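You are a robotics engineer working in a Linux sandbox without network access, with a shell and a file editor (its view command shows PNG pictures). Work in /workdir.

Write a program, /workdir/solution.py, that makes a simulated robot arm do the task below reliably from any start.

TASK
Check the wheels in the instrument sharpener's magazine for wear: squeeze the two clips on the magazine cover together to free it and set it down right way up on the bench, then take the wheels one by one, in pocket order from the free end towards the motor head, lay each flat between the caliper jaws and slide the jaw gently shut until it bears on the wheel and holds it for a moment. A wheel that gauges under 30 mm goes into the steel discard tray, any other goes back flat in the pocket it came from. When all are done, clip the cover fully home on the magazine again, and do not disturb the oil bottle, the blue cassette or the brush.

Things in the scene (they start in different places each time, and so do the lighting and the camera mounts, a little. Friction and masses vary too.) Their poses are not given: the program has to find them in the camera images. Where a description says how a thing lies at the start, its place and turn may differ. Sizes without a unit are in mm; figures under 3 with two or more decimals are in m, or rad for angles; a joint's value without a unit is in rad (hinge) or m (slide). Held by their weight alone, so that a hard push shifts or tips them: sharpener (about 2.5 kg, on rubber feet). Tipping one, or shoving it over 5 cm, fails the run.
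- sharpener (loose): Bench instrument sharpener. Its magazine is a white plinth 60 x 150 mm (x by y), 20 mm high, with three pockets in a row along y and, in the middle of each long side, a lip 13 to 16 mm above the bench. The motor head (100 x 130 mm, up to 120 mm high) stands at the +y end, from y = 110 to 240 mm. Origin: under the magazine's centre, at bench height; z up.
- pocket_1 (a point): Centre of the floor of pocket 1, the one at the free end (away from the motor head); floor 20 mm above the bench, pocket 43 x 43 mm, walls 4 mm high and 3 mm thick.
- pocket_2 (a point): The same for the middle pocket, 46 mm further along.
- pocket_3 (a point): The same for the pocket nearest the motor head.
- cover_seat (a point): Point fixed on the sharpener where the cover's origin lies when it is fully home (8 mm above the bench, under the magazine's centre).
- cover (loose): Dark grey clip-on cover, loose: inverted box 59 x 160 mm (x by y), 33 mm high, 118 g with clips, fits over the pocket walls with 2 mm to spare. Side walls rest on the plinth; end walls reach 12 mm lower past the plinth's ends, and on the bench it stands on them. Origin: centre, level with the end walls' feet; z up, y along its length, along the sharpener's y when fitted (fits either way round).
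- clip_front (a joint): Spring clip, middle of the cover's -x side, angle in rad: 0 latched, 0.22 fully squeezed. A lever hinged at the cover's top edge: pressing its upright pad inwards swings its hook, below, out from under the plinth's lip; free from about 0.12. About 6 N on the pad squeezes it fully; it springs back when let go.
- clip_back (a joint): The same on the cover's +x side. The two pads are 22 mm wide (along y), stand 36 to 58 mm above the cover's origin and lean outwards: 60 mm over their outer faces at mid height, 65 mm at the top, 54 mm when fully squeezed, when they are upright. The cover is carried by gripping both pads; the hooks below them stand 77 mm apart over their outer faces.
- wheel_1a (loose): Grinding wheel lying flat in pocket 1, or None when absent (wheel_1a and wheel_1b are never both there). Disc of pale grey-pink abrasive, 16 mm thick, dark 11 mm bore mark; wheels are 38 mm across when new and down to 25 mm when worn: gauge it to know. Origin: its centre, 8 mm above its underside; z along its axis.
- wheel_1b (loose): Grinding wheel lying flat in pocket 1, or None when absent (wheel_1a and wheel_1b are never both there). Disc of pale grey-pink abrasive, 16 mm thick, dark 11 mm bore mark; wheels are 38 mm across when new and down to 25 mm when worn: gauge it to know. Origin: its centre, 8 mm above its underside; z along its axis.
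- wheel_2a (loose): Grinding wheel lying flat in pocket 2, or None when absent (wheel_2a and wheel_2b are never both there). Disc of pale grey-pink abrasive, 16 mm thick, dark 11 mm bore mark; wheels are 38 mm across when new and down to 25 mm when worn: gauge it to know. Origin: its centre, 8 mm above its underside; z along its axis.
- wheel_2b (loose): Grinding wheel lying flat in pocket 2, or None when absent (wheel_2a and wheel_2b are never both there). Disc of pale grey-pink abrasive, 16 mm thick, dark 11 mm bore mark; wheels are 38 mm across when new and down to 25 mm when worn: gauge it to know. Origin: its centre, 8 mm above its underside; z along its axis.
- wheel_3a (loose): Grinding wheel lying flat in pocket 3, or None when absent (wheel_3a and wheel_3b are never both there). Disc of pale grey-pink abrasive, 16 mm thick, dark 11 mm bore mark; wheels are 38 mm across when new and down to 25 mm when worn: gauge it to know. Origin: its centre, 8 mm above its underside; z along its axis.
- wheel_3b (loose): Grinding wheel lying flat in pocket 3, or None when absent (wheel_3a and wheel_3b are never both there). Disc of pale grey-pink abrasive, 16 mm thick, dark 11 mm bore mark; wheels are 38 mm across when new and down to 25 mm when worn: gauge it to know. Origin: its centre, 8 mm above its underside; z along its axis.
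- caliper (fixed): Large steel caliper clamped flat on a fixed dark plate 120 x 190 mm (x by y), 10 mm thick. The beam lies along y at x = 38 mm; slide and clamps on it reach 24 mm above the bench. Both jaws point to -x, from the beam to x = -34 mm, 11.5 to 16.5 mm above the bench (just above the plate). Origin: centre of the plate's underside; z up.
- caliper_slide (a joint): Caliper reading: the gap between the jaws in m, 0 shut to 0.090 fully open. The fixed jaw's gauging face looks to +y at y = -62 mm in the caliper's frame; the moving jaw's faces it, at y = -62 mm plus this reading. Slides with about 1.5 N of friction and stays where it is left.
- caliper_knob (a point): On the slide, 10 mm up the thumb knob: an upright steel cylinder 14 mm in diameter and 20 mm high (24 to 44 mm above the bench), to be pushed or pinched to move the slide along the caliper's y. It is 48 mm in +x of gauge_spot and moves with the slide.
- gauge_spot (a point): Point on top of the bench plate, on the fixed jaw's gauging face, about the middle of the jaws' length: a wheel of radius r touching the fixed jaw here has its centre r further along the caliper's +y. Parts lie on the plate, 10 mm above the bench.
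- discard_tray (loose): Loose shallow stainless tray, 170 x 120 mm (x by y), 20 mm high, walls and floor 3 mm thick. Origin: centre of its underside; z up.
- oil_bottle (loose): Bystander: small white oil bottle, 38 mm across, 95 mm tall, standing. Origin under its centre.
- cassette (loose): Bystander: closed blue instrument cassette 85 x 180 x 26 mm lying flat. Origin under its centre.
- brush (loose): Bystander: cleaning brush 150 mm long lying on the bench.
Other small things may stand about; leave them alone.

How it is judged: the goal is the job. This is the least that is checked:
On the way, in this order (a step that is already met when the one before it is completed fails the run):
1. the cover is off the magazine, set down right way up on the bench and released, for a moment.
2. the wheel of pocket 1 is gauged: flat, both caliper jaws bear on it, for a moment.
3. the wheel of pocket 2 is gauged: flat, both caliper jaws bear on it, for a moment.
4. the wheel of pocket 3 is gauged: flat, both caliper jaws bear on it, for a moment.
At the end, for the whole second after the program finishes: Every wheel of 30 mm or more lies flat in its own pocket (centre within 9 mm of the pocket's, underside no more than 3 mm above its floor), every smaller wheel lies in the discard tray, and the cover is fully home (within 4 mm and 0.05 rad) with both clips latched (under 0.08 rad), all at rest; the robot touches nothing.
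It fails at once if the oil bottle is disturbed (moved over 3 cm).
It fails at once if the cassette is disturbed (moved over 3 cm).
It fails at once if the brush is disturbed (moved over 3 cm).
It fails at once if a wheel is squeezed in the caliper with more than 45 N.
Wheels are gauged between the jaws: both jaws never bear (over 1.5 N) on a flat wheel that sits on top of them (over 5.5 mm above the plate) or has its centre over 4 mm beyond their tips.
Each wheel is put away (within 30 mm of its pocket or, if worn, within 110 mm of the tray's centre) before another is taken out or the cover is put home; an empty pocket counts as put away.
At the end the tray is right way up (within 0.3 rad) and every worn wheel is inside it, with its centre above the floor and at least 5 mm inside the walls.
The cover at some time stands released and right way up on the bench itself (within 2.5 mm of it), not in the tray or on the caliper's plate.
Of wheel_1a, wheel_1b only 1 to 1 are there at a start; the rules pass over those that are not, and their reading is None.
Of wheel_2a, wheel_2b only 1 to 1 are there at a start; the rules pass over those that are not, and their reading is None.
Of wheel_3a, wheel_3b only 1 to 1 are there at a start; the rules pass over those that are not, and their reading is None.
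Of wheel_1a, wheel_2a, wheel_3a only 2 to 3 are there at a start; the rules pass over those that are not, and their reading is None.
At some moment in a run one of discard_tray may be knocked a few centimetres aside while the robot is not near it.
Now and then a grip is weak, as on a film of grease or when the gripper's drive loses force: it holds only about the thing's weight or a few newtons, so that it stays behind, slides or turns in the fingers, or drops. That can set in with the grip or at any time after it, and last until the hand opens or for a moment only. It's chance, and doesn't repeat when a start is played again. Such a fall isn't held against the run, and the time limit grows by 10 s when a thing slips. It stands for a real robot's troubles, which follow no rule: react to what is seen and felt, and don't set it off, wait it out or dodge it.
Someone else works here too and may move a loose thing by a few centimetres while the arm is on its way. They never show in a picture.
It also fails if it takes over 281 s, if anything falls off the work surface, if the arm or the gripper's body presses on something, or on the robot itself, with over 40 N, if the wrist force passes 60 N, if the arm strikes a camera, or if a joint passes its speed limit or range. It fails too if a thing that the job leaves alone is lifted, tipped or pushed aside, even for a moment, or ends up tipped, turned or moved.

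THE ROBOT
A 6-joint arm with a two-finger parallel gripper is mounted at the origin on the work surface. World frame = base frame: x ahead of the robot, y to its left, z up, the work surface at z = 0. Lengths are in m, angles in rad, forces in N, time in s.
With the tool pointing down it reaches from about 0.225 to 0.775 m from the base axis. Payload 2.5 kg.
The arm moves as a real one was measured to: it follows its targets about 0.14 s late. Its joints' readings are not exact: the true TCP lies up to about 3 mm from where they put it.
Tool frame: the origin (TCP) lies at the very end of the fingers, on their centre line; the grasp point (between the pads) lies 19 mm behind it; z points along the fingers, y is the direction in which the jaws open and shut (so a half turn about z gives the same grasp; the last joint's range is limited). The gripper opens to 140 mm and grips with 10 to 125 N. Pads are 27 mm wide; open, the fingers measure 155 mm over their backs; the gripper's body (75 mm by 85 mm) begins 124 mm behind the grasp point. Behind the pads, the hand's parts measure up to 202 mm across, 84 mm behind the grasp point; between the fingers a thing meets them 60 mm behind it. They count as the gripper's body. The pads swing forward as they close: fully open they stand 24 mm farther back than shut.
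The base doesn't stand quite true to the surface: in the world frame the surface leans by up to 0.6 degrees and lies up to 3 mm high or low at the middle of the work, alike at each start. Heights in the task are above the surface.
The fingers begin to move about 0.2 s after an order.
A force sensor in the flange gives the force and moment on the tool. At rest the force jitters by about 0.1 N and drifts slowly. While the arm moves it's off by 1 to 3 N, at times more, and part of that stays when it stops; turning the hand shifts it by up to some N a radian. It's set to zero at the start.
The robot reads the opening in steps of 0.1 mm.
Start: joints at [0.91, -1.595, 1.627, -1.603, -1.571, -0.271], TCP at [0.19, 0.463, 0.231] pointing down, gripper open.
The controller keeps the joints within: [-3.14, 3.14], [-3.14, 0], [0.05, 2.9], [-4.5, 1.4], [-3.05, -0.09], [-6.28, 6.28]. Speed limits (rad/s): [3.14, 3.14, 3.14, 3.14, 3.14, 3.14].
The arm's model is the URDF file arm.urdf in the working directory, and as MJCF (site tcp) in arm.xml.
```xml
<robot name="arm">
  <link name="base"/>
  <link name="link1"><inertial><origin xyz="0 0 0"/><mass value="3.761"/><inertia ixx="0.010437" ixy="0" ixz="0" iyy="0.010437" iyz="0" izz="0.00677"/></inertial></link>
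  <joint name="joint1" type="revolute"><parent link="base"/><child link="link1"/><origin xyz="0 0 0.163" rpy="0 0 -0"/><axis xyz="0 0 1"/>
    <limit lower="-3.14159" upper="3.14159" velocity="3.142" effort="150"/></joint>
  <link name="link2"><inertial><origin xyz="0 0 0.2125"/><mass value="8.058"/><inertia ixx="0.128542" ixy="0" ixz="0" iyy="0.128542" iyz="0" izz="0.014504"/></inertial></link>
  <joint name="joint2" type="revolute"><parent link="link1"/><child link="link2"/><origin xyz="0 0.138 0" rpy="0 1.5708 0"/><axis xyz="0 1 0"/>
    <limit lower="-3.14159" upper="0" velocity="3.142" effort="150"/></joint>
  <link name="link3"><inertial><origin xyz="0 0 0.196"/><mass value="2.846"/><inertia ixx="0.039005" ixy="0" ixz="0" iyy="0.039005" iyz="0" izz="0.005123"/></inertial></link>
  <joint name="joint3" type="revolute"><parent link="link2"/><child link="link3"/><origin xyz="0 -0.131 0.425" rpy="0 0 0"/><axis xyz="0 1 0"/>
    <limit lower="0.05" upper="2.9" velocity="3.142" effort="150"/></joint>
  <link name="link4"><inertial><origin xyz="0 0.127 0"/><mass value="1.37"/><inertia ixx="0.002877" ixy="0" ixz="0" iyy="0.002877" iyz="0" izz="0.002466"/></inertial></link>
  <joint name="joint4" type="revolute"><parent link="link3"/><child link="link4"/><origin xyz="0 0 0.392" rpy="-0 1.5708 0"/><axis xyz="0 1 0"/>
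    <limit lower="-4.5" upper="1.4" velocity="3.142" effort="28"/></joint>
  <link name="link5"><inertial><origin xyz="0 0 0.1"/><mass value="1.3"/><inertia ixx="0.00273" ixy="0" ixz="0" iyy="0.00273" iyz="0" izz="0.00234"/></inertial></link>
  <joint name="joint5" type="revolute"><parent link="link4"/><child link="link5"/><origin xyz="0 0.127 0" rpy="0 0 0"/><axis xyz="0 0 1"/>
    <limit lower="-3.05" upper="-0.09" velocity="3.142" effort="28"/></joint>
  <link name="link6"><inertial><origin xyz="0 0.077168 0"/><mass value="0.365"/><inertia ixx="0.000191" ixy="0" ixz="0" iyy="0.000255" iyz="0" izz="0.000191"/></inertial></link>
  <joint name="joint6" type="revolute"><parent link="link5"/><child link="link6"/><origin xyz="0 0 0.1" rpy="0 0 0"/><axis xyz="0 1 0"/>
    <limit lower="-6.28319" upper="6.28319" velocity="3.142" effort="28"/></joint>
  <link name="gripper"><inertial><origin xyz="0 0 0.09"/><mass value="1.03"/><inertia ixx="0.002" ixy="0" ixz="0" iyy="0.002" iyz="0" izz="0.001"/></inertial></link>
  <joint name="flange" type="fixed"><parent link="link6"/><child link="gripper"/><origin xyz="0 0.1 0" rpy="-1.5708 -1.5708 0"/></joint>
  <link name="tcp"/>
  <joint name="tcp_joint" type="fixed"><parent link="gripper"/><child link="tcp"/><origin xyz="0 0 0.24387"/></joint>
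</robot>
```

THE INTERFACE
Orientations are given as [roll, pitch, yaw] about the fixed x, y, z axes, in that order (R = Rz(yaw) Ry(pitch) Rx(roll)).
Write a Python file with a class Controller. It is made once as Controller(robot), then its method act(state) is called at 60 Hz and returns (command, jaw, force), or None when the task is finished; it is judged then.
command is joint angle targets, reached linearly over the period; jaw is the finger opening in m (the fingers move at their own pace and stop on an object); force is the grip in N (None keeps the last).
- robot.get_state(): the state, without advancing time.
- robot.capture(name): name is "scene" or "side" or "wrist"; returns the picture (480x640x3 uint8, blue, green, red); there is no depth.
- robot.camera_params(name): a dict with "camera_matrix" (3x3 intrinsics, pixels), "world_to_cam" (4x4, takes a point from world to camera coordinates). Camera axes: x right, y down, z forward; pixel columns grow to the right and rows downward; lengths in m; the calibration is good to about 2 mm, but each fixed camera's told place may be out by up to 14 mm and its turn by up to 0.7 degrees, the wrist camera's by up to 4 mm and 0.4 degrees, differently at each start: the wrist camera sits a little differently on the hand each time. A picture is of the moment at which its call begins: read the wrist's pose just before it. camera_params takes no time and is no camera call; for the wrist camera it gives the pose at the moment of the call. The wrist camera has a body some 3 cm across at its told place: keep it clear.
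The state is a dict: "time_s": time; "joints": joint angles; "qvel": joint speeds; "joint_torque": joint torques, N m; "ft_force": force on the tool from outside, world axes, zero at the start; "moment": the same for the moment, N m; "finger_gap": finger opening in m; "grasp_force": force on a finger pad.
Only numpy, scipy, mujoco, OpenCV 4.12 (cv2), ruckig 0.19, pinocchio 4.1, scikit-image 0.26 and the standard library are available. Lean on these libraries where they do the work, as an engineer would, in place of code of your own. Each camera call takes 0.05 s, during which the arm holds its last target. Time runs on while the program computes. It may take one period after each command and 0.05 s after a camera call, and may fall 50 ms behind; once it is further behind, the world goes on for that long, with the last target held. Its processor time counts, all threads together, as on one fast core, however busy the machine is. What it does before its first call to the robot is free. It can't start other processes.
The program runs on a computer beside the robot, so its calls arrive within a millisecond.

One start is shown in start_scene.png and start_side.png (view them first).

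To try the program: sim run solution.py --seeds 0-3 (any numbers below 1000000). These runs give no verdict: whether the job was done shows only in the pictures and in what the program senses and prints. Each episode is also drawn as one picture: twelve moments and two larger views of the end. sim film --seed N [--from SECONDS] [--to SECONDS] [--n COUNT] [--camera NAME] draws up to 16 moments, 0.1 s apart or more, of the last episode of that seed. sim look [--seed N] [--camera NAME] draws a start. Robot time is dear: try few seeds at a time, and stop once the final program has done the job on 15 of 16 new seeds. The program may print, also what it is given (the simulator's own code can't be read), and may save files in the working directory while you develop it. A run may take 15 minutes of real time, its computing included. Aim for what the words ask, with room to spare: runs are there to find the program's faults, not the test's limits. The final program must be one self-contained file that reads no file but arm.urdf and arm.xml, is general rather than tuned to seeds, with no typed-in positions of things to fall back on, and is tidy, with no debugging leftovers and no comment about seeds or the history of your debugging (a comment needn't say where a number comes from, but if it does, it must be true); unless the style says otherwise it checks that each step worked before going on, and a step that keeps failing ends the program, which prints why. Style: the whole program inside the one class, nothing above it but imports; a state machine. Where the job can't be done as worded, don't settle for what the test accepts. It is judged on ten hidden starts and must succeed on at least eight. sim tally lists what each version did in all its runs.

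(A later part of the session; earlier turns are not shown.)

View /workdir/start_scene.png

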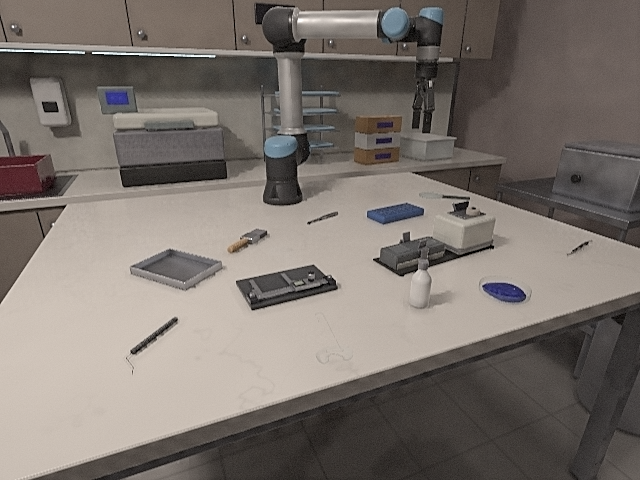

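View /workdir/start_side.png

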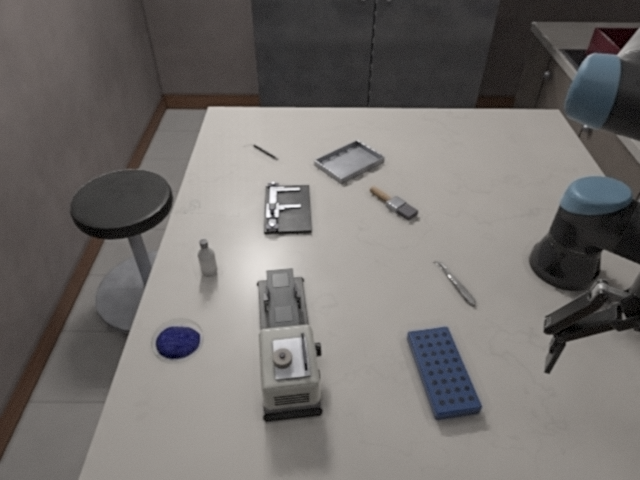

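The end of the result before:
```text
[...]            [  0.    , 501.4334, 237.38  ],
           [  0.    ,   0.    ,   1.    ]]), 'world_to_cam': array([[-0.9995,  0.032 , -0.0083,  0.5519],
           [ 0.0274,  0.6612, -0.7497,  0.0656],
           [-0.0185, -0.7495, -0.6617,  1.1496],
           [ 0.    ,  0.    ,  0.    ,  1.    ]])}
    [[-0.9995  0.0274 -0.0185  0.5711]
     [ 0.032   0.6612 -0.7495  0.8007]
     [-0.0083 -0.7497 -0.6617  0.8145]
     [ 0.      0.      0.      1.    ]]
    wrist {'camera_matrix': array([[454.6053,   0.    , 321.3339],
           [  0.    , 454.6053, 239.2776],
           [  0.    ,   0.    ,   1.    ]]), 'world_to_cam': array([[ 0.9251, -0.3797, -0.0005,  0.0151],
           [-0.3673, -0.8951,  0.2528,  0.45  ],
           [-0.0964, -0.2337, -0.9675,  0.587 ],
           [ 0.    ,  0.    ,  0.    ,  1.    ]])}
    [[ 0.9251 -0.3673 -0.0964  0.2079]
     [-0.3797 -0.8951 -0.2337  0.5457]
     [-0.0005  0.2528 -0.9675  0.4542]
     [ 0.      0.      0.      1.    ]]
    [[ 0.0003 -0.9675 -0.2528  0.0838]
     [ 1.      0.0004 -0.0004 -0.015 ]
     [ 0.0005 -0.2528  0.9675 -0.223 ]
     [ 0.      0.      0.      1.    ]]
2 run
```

```bash
cd /workdir; cat > dev/p1.py <<'E'
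import numpy as np, cv2, mujoco, pickle, os, time
from scipy.spatial.transform import Rotation as Rot
class Controller:
    def __init__(s, robot):
        s.r=robot
        s.m=mujoco.MjModel.from_xml_path('arm.xml'); s.d=mujoco.MjData(s.m)
        s.st=robot.get_state(); s.q=np.array(s.st['joints']); s.jaw=0.14; s.log=[]
        s.p=s.fk(s.q)[:3,3].copy(); R=s.fk(s.q); s.yaw=np.arctan2(R[1,0],R[0,0])
        s.g=s.run()
    def fk(s,q):
        s.d.qpos[:]=q; mujoco.mj_kinematics(s.m,s.d); mujoco.mj_comPos(s.m,s.d)
        T=np.eye(4); T[:3,:3]=s.d.site_xmat[0].reshape(3,3); T[:3,3]=s.d.site_xpos[0]; return T
    def ik(s,p,yaw):
        R=Rot.from_euler('xyz',[np.pi,0,yaw]).as_matrix(); q=s.q.copy(); J=np.zeros((6,6))
        for i in range(5):
            T=s.fk(q); e=np.r_[p-T[:3,3],Rot.from_matrix(R@T[:3,:3].T).as_rotvec()]
            if np.abs(e).max()<1e-6: break
            mujoco.mj_jacSite(s.m,s.d,J[:3],J[3:],0); q+=np.linalg.solve(J,e)
        return q
    def move(s,p,yaw):
        p=np.array(p,float); p0,y0=s.p.copy(),s.yaw
        T=max(np.linalg.norm(p-p0)/0.25,abs(yaw-y0)/1.0,0.6); n=int(T*60)
        for i in range(1,n+1):
            u=i/n; u=u**3*(10-15*u+6*u*u); s.p=p0+(p-p0)*u; s.yaw=y0+(yaw-y0)*u; s.q=s.ik(s.p,s.yaw); yield
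        for i in range(25): yield
    def snap(s,c='wrist'):
        st=s.r.get_state(); P=s.r.camera_params(c); im=s.r.capture(c)
        s.log.append(dict(cam=c,im=im,T=s.fk(st['joints']),K=P['camera_matrix'],W=P['world_to_cam'],st=st))
    def run(s):
        s.snap('scene'); s.snap('side')
        for y in (0.25,0,-0.25):
            yield from s.move([0.5,y,0.33],0); s.snap()
        s.jaw=0.05
        for p,yaw in (([0.52,-0.1,0.15],0),([0.52,-0.1,0.15],np.pi/2),([0.55,0.12,0.17],np.pi/2),([0.55,0.12,0.17],0),([0.55,0.12,0.17],-np.pi/2)):
            yield from s.move(p,yaw); s.snap()
        s.jaw=0.0
        for i in range(90): yield
        s.snap()
        k=0
        while os.path.exists(f'data/s{k}.pkl'): k+=1
        pickle.dump(s.log,open(f'data/s{k}.pkl','wb')); print(k, s.st)
    def act(s,st):
        s.st=st
        try: next(s.g)
        except StopIteration: return None
        return s.q,s.jaw,20
E
time sim run dev/p1.py --seeds 0-3
cat > dev/mont.py <<'E'
import cv2,numpy as np,pickle,sys
def mont(ims,c=3):
    ims=list(ims)
    while len(ims)%c: ims.append(np.zeros_like(ims[0]))
    return np.vstack([np.hstack(ims[i:i+c]) for i in range(0,len(ims),c)])
if __name__=='__main__':
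    L=pickle.load(open(sys.argv[1],'rb')); cv2.imwrite('m.png',mont([l['im'] for l in L if l['cam']=='wrist']))
E
python3 dev/mont.py data/s0.pkl
```

View /workdir/m.png

```text
seed 0: ran (16.75 s)
  peaks (forces smoothed over 0.04 s; joint_speed as a share of its limit): {'wrist_N': 1.96, 'joint_speed': 0.58}
  printed:
    0 {'time_s': 15.4, 'joints': array([-0.025488, -1.426716,  1.605612, -1.749636, -1.570824,  1.545252]), 'qvel': array([ 0.00035403,  0.00090032,  0.00063017, -0.00072867,  0.00077542,
           -0.00036568]), 'joint_torque': array([ 1.86603129e-02, -2.98751831e+01, -2.33931073e+01, -2.63151744e+00,
            8.58312325e-03, -8.99861142e-03]), 'ft_force': array([ -0.280808  , -21.12882604,  -0.0932934 ]), 'moment': array([-0.73575212,  0.02308841, -0.18772569]), 'grasp_force': 0.0, 'finger_gap': 0.0}
seed 1: ran (16.75 s)
  peaks (forces smoothed over 0.04 s; joint_speed as a share of its limit): {'wrist_N': 1.96, 'joint_speed': 0.58}
  printed:
    1 {'time_s': 15.4, 'joints': array([-0.025572, -1.426728,  1.605528, -1.749672, -1.570812,  1.54524 ]), 'qvel': array([ 0.0001036 ,  0.00022645, -0.00071866,  0.00018018, -0.00056706,
            0.00026938]), 'joint_torque': array([ 2.43089566e-02, -2.98562820e+01, -2.34042607e+01, -2.63259533e+00,
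            1.11767398e-02, -2.70522861e-03]), 'ft_force': array([-9.93766987,  9.42944491, -0.01143335]), 'moment': array([ 0.03341342,  0.0613121 , -0.223578  ]), 'grasp_force': 0.0, 'finger_gap': 0.0}
seed 2: ran (16.75 s)
  peaks (forces smoothed over 0.04 s; joint_speed as a share of its limit): {'wrist_N': 1.96, 'joint_speed': 0.58}
  printed:
    3 {'time_s': 15.4, 'joints': array([-0.02556 , -1.426788,  1.6056  , -1.749636, -1.5708  ,  1.545264]), 'qvel': array([-0.00058081,  0.00051078, -0.00015394,  0.00065761, -0.00050408,
            0.0002316 ]), 'joint_torque': array([ 3.02491447e-02, -2.98637465e+01, -2.34173815e+01, -2.63878610e+00,
            1.24124009e-02,  2.12571893e-04]), 'ft_force': array([-4.88346977,  0.85711646, -0.01052553]), 'moment': array([-0.01855158, -0.05696742, -0.01039152]), 'grasp_force': 0.0, 'finger_gap': 0.0}
seed 3: ran (16.75 s)
  peaks (forces smoothed over 0.04 s; joint_speed as a share of its limit): {'wrist_N': 1.96, 'joint_speed': 0.58}
  printed:
    2 {'time_s': 15.4, 'joints': array([-0.025536, -1.426752,  1.60554 , -1.749648, -1.570824,  1.545252]), 'qvel': array([ 1.37726049e-04, -1.66514333e-05, -6.42821280e-04, -4.79494808e-05,
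            5.80303980e-04,  5.10204735e-04]), 'joint_torque': array([ 2.78363696e-02, -2.98634420e+01, -2.34078694e+01, -2.64269759e+00,
            1.77177713e-03, -5.87810955e-03]), 'ft_force': array([-2.28280341, -3.91796107, -0.55525469]), 'moment': array([-0.04456159,  0.00964164, -0.02024756]), 'grasp_force': 0.0, 'finger_gap': 0.0}
seed 0 drawn, picture: /workdir/pics/film_6_0.png
seed 1 drawn, picture: /workdir/pics/film_6_1.png
seed 2 drawn, picture: /workdir/pics/film_6_2.png
seed 3 drawn, picture: /workdir/pics/film_6_3.png
4 run

real	0m36.056s
user	0m0.057s
sys	0m0.004s
```

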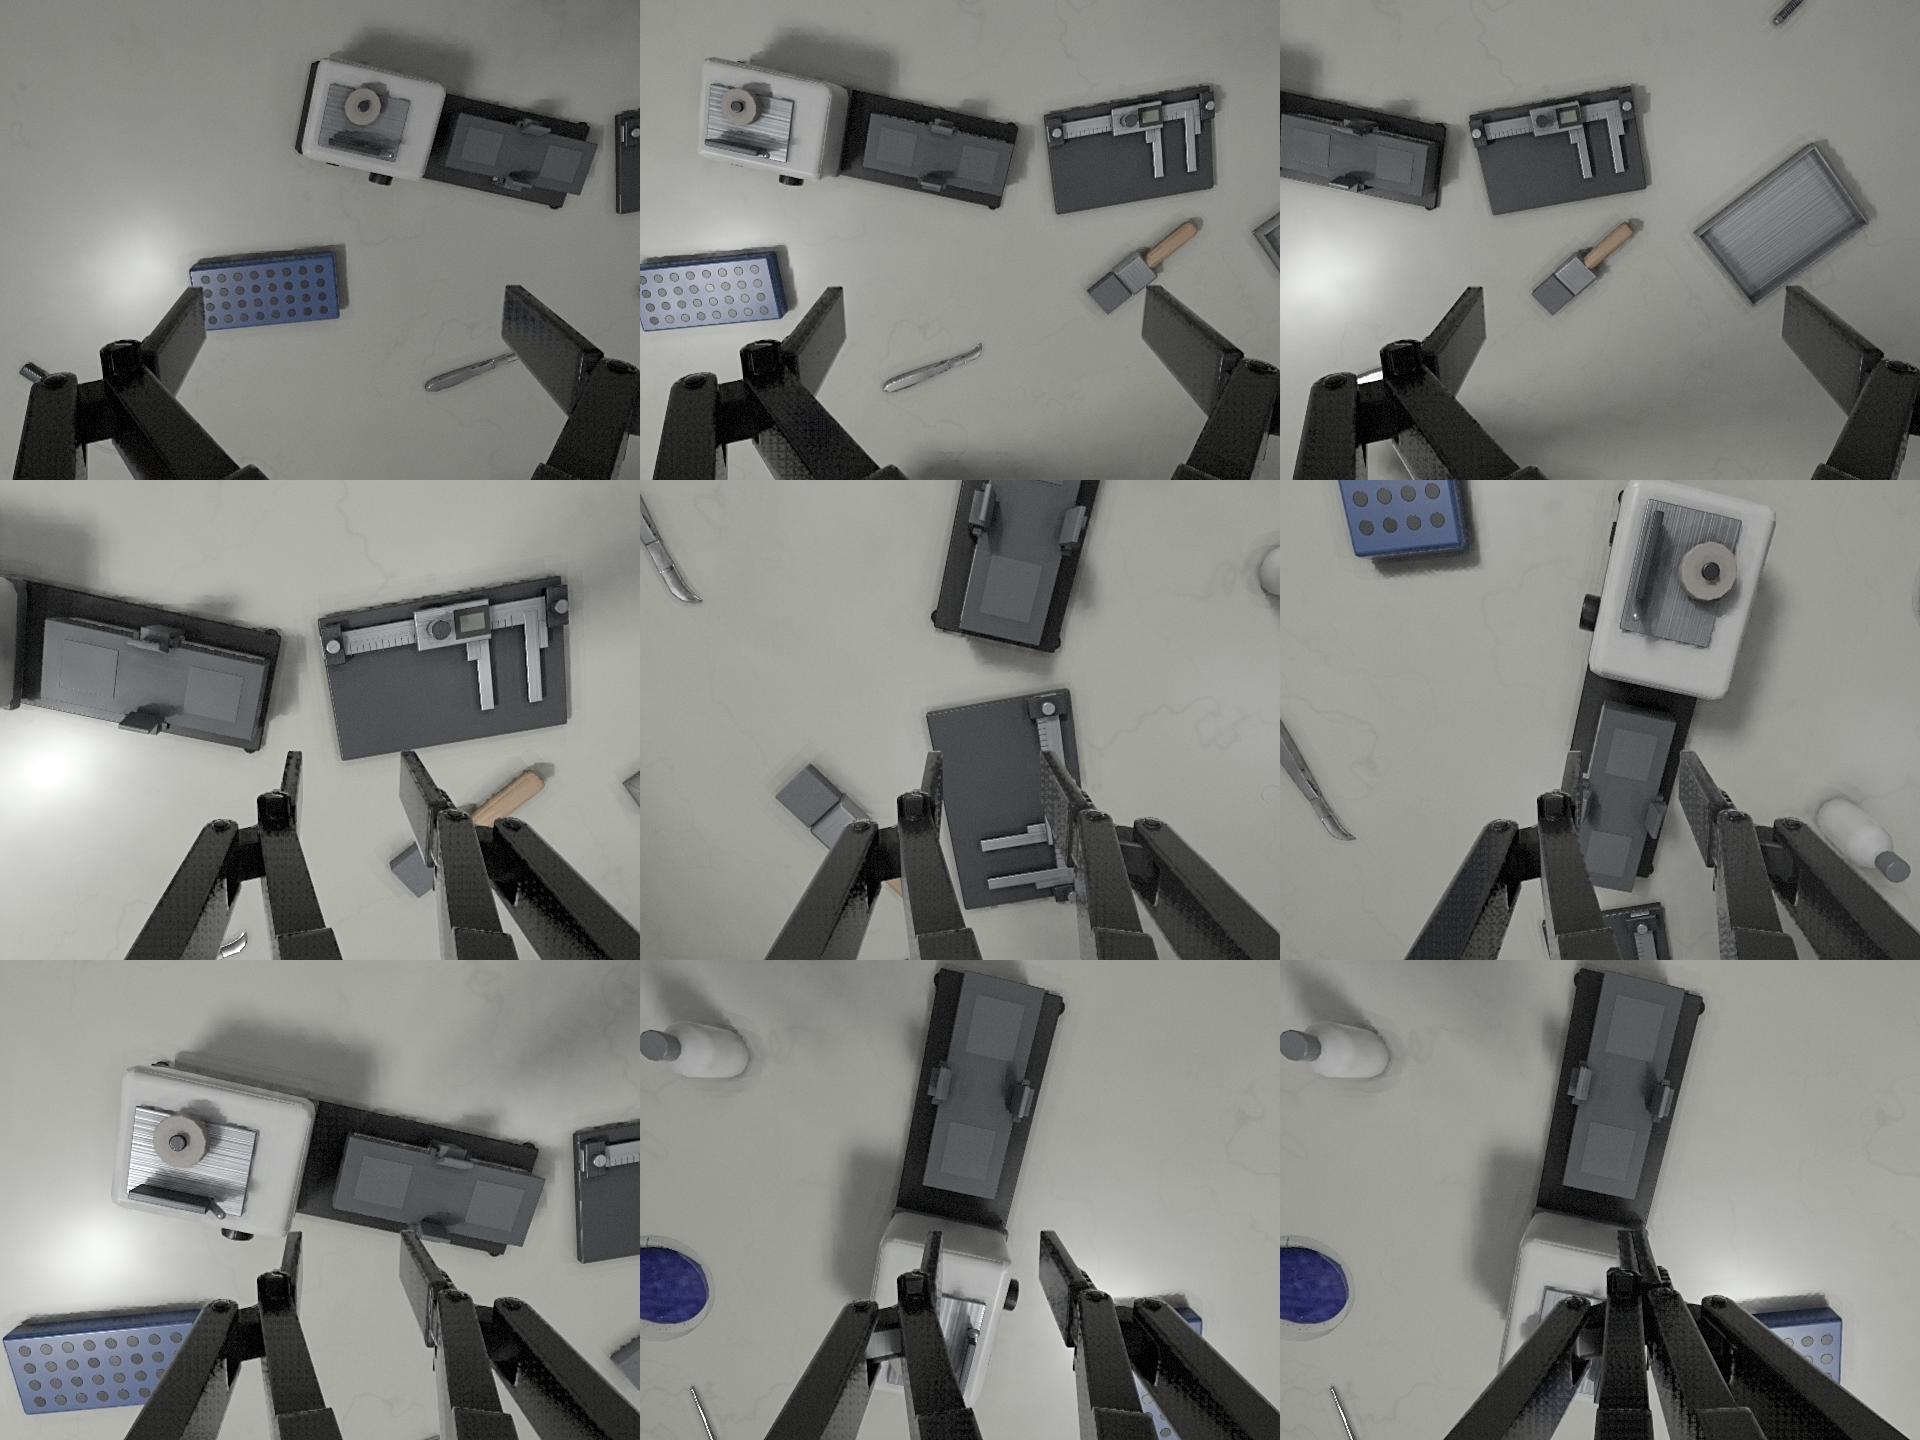

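```bash
cd /workdir; python3 -c "
import sys; sys.path.insert(0,'dev')
from mont import *
ims=[]
for k in (1,2,3):
    L=pickle.load(open(f'data/s{k}.pkl','rb')); ims+=[L[i]['im'] for i in (2,3,4)]
cv2.imwrite('m.png',mont(ims))
ims=[]
for k in (1,2,3):
    L=pickle.load(open(f'data/s{k}.pkl','rb')); ims+=[L[i]['im'] for i in (5,8,9)]
cv2.imwrite('m2.png',mont(ims))
L=pickle.load(open(f'data/s0.pkl','rb'))
cv2.imwrite('m3.png',cv2.resize(L[5]['im'][70:310],None,fx=3,fy=3,interpolation=cv2.INTER_CUBIC))
"
```

View /workdir/m.png

View /workdir/m2.png

View /workdir/m3.png

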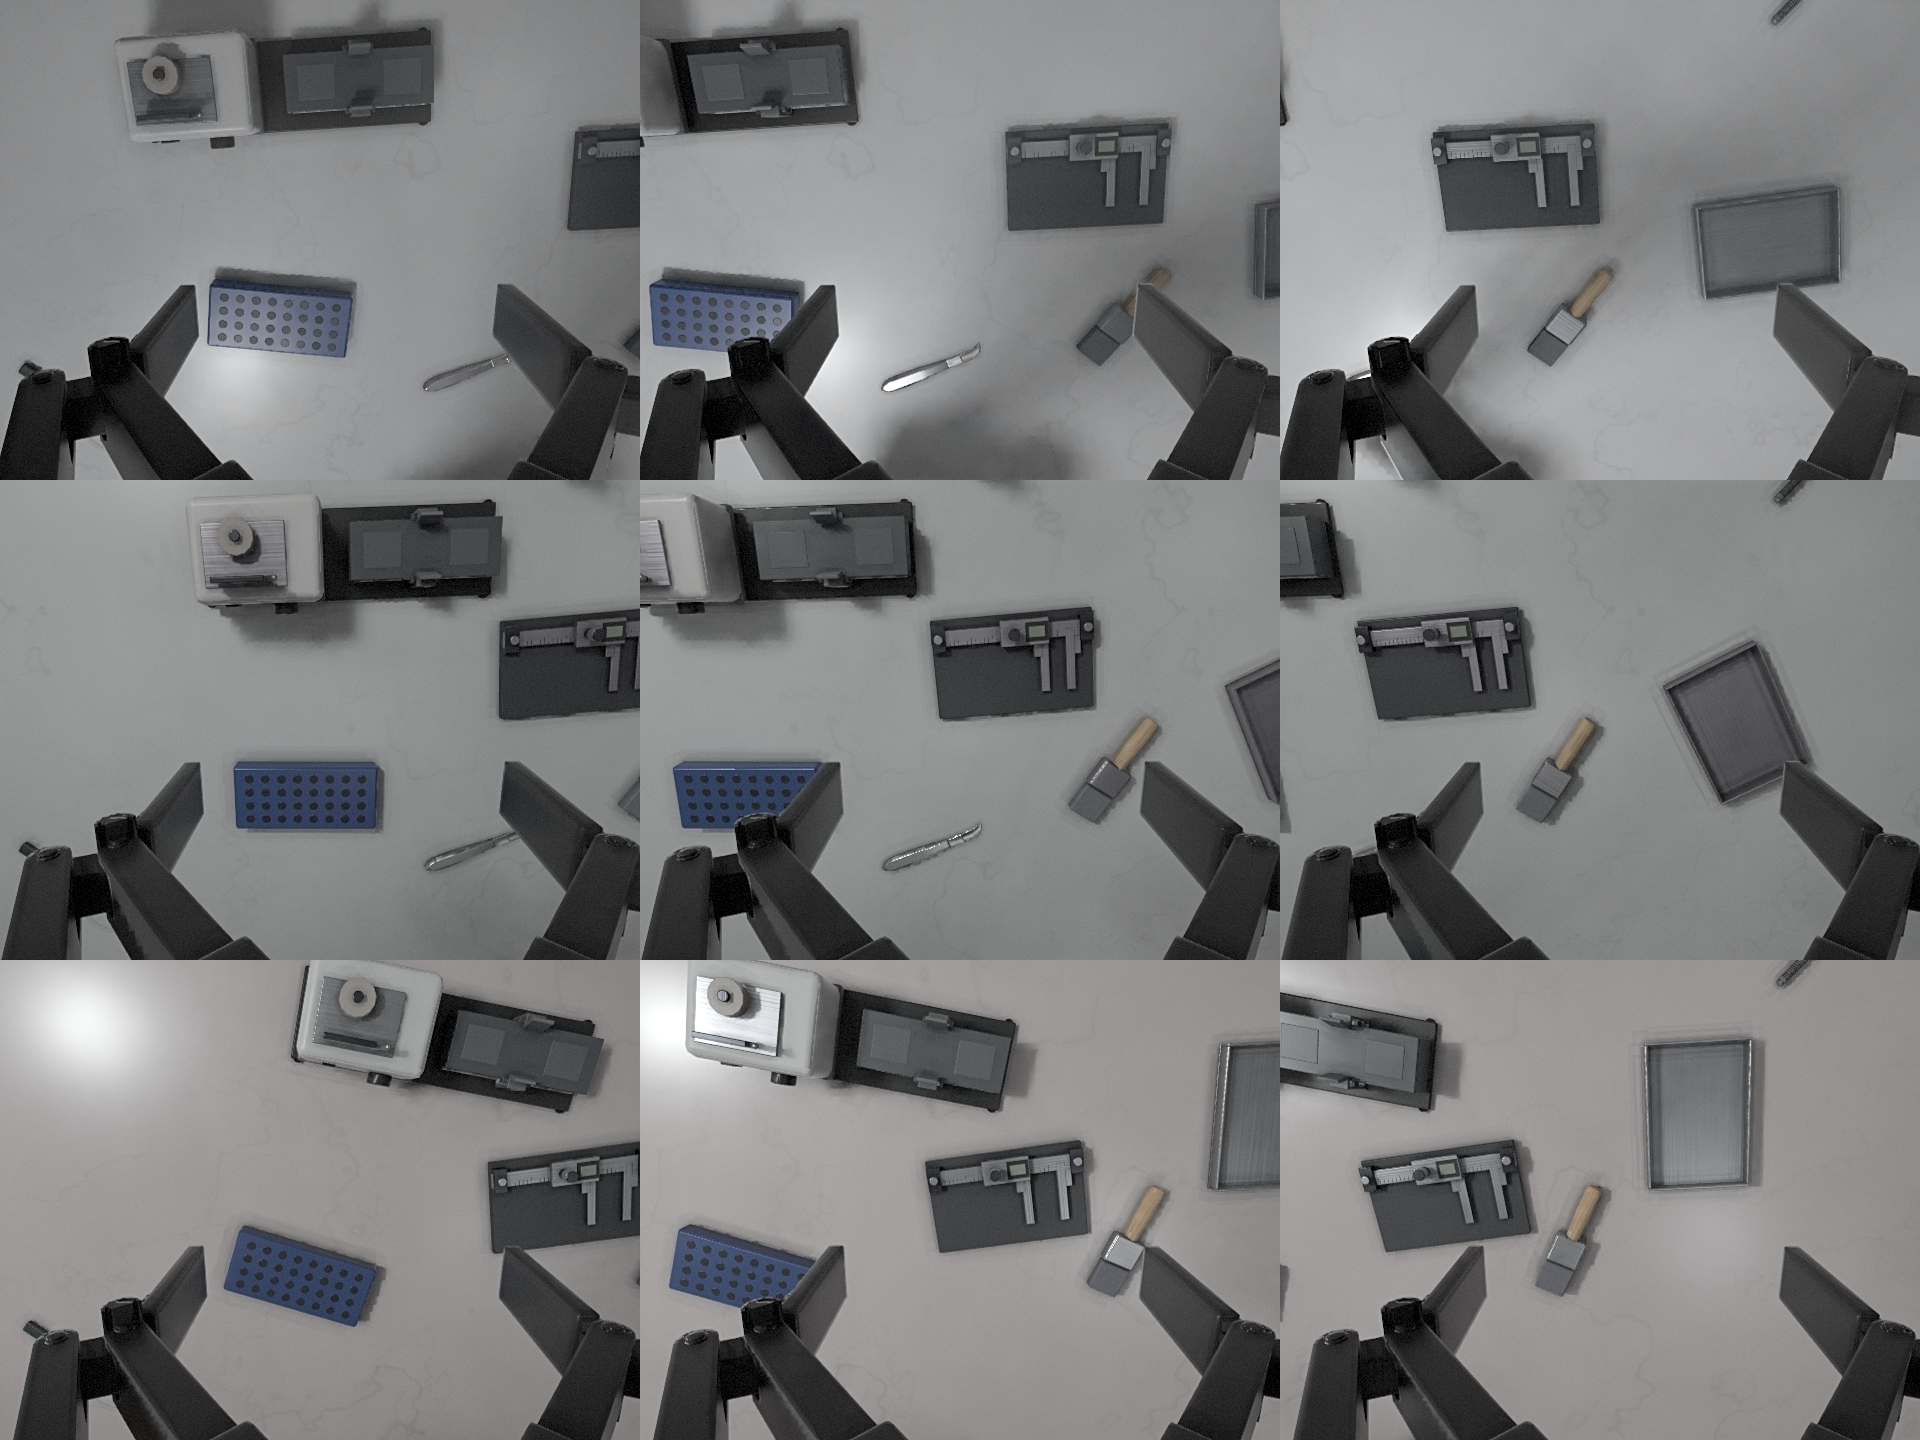

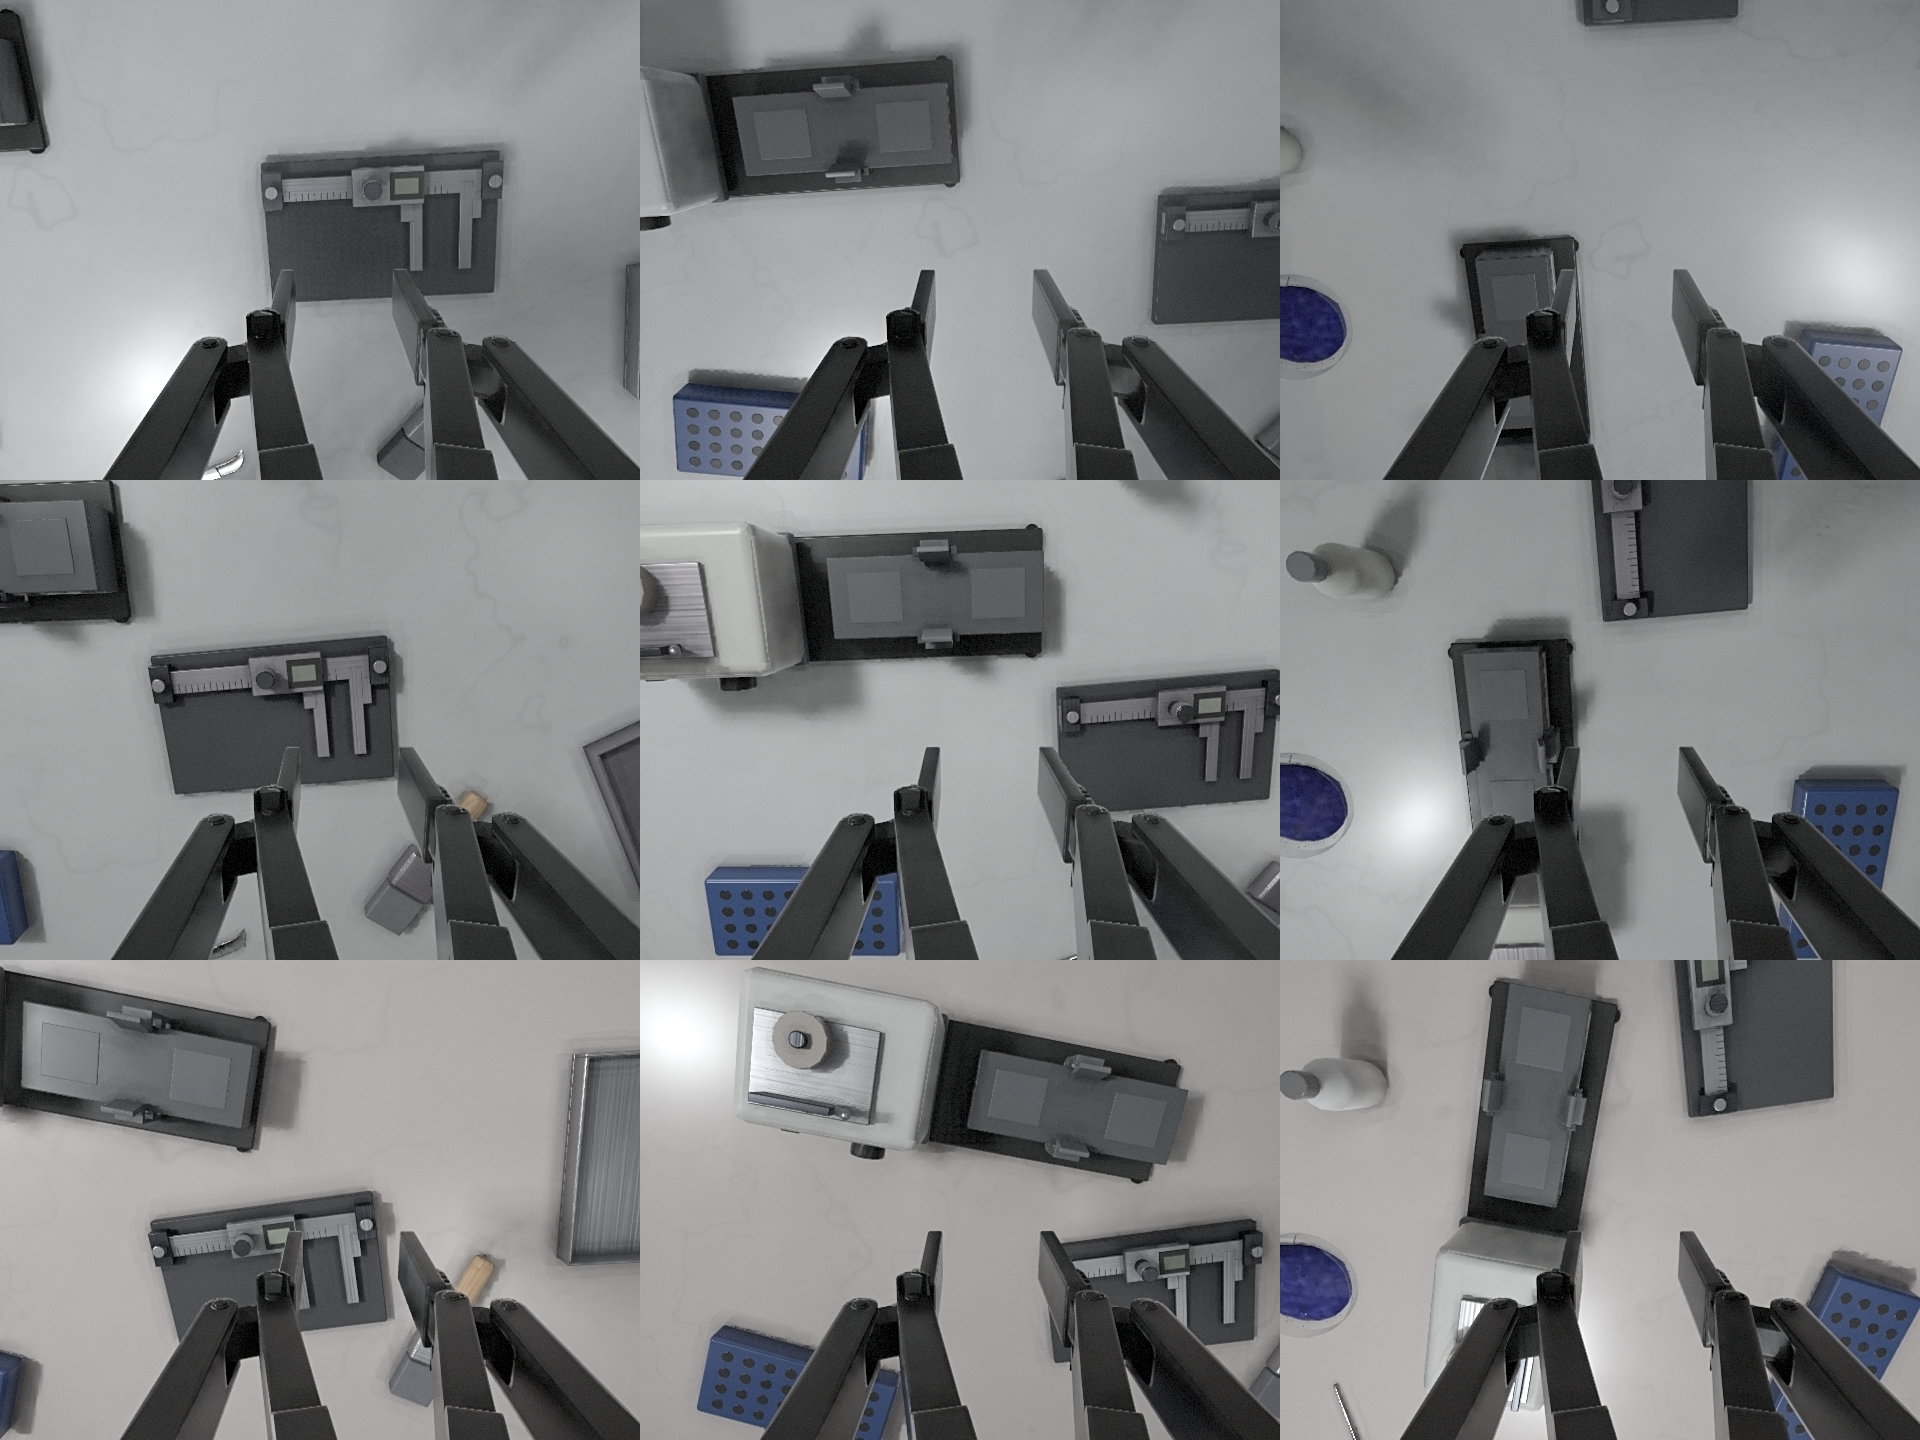

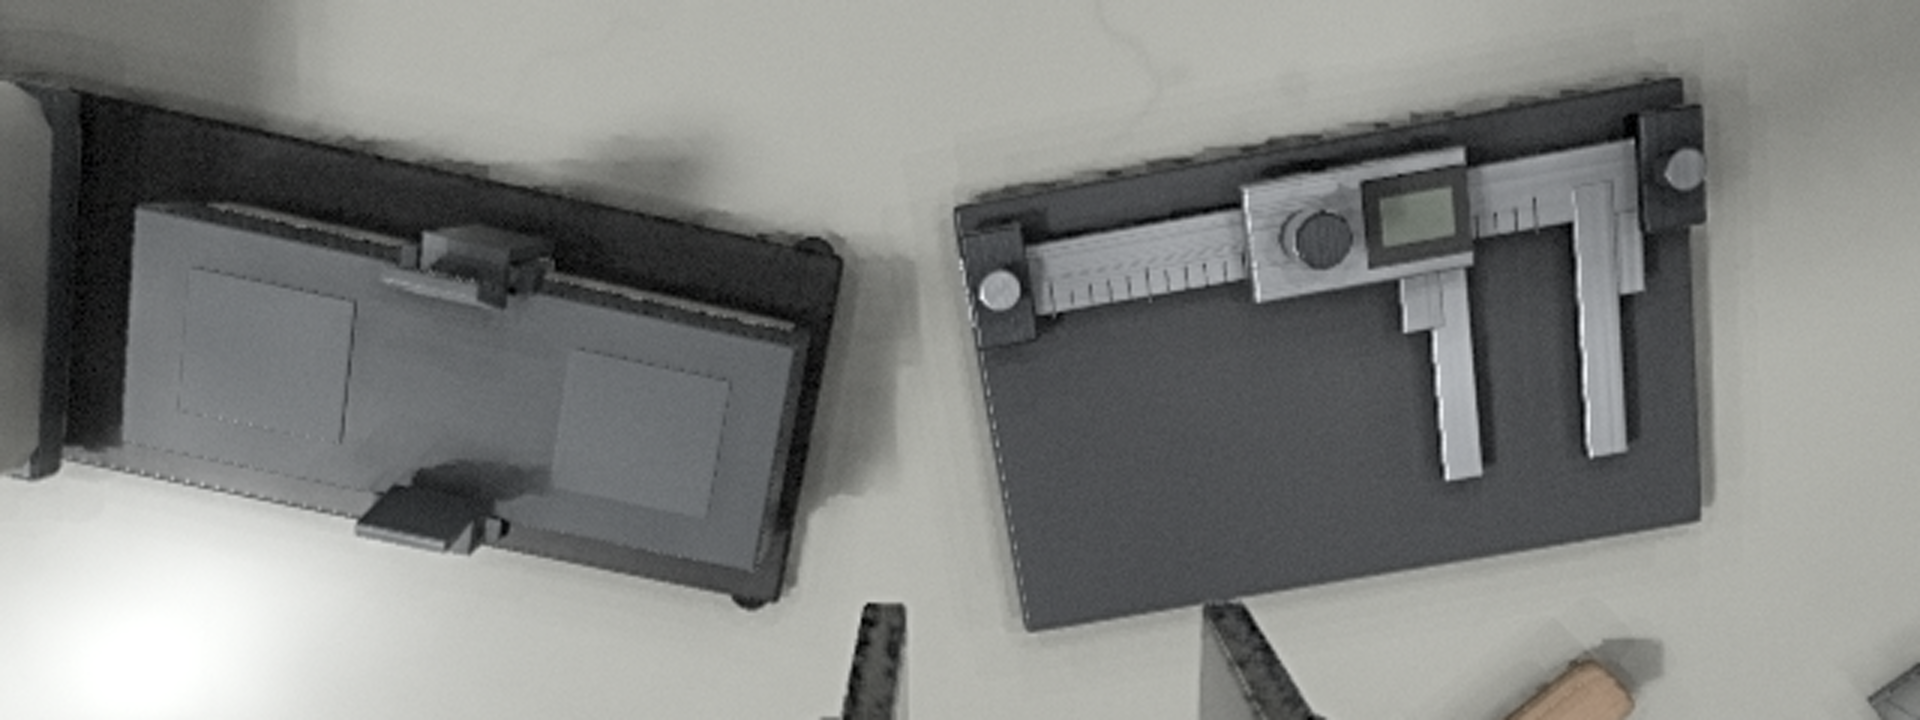

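```bash
cd /workdir; cat > dev/v0.py <<'E'
import numpy as np, cv2, pickle
from scipy.spatial.transform import Rotation as Rot
np.set_printoptions(precision=4,suppress=True,linewidth=150)
def se3(v):
    T=np.eye(4); T[:3,3]=v[:3]; T[:3,:3]=Rot.from_euler('xyz',v[3:6]).as_matrix(); return T
def proj(v,P,cam=np.zeros(6)):
    W=np.linalg.inv(se3(cam))@v['W']; c=(P@W[:3,:3].T+W[:3,3])@v['K'].T; return c[:,:2]/c[:,2:]
def ortho(v,pose,z,xr,yr,res,cam=np.zeros(6)):
    xs=np.arange(xr[0],xr[1],res); ys=np.arange(yr[1],yr[0],-res)
    X,Y=np.meshgrid(xs,ys); P=np.c_[X.ravel(),Y.ravel(),np.full(X.size,z)]; T=se3(pose)
    uv=proj(v,P@T[:3,:3].T+T[:3,3],cam).astype(np.float32).reshape(*X.shape,2)
    im=cv2.remap(v['im'],uv,None,cv2.INTER_CUBIC)
    return im
def grid(im,xr,yr,res,step=.01):
    im=im.copy()
    for x in np.arange(np.ceil(xr[0]/step)*step,xr[1],step):
        c=int(round((x-xr[0])/res)); im[::4,min(c,im.shape[1]-1)]=(0,255,255); cv2.putText(im,f'{x*1000:.0f}',(c-12,12),0,.4,(0,0,255))
    for y in np.arange(np.ceil(yr[0]/step)*step,yr[1],step):
        r=int(round((yr[1]-y)/res)); im[min(r,im.shape[0]-1),::4]=(0,255,255); cv2.putText(im,f'{y*1000:.0f}',(0,r+4),0,.4,(0,0,255))
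    return im
def hit(v,uv,z):
    C=np.linalg.inv(v['W']); d=C[:3,:3]@np.linalg.solve(v['K'],[*uv,1]); return C[:3,3]+d*(z-C[2,3])/d[2]
E
cat > dev/t0.py <<'E'
import sys; sys.path.insert(0,'dev')
from v0 import *
from scipy.optimize import least_squares
L=pickle.load(open('data/s0.pkl','rb')); v=L[5]
uv=np.array([[955,207],[1680,79],[1699,519],[1029,630]])/3+[-1/3,70-1/3]
M=np.array([[.06,.095,.01],[.06,-.095,.01],[-.06,-.095,.01],[-.06,.095,.01]])
def f(p):
    T=se3([*p[:3],0,0,p[3]]); return (proj(v,M@T[:3,:3].T+T[:3,3])-uv).ravel()
r=least_squares(f,[.55,-.15,0,0]); print(r.x,r.fun); p=r.x; pose=[*p[:3],0,0,p[3]]
xr,yr=(-.07,.07),(-.105,.105)
a=[grid(ortho(v,pose,z,xr,yr,.0002),xr,yr,.0002) for z in (.0165,.024)]
cv2.imwrite('m.png',np.hstack(a))
v=L[9]
uv=np.array([[329,10],[401,27],[354,238],[283,227]])
M=np.array([[.0295,-.08,.041],[-.0295,-.08,.041],[-.0295,.08,.041],[.0295,.08,.041]])
r=least_squares(f,[.55,.15,0,0]); print(r.x,r.fun); p=r.x; pose=[*p[:3],0,0,p[3]]
xr,yr=(-.07,.07),(-.11,.26)
a=[grid(ortho(v,pose,z,xr,yr,.00033),xr,yr,.00033) for v,z in ((L[9],.008),(L[9],.041),(L[8],.008),(L[7],.09))]
cv2.imwrite('m2.png',(255*(np.hstack(a)/255)**.7).astype(np.uint8))
E
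python3 dev/t0.py
```

View /workdir/m.png

View /workdir/m2.png

```text
[ 0.547  -0.1863 -0.006   0.1736] [ 0.2518  0.1846  0.0843 -0.4163 -0.2711  0.2299 -0.0891  0.0266]
[ 0.5505  0.0443 -0.0032 -0.2069] [-4.4692  0.1072  3.6635  1.5554  0.8902  0.9214  0.0593 -2.7631]
```

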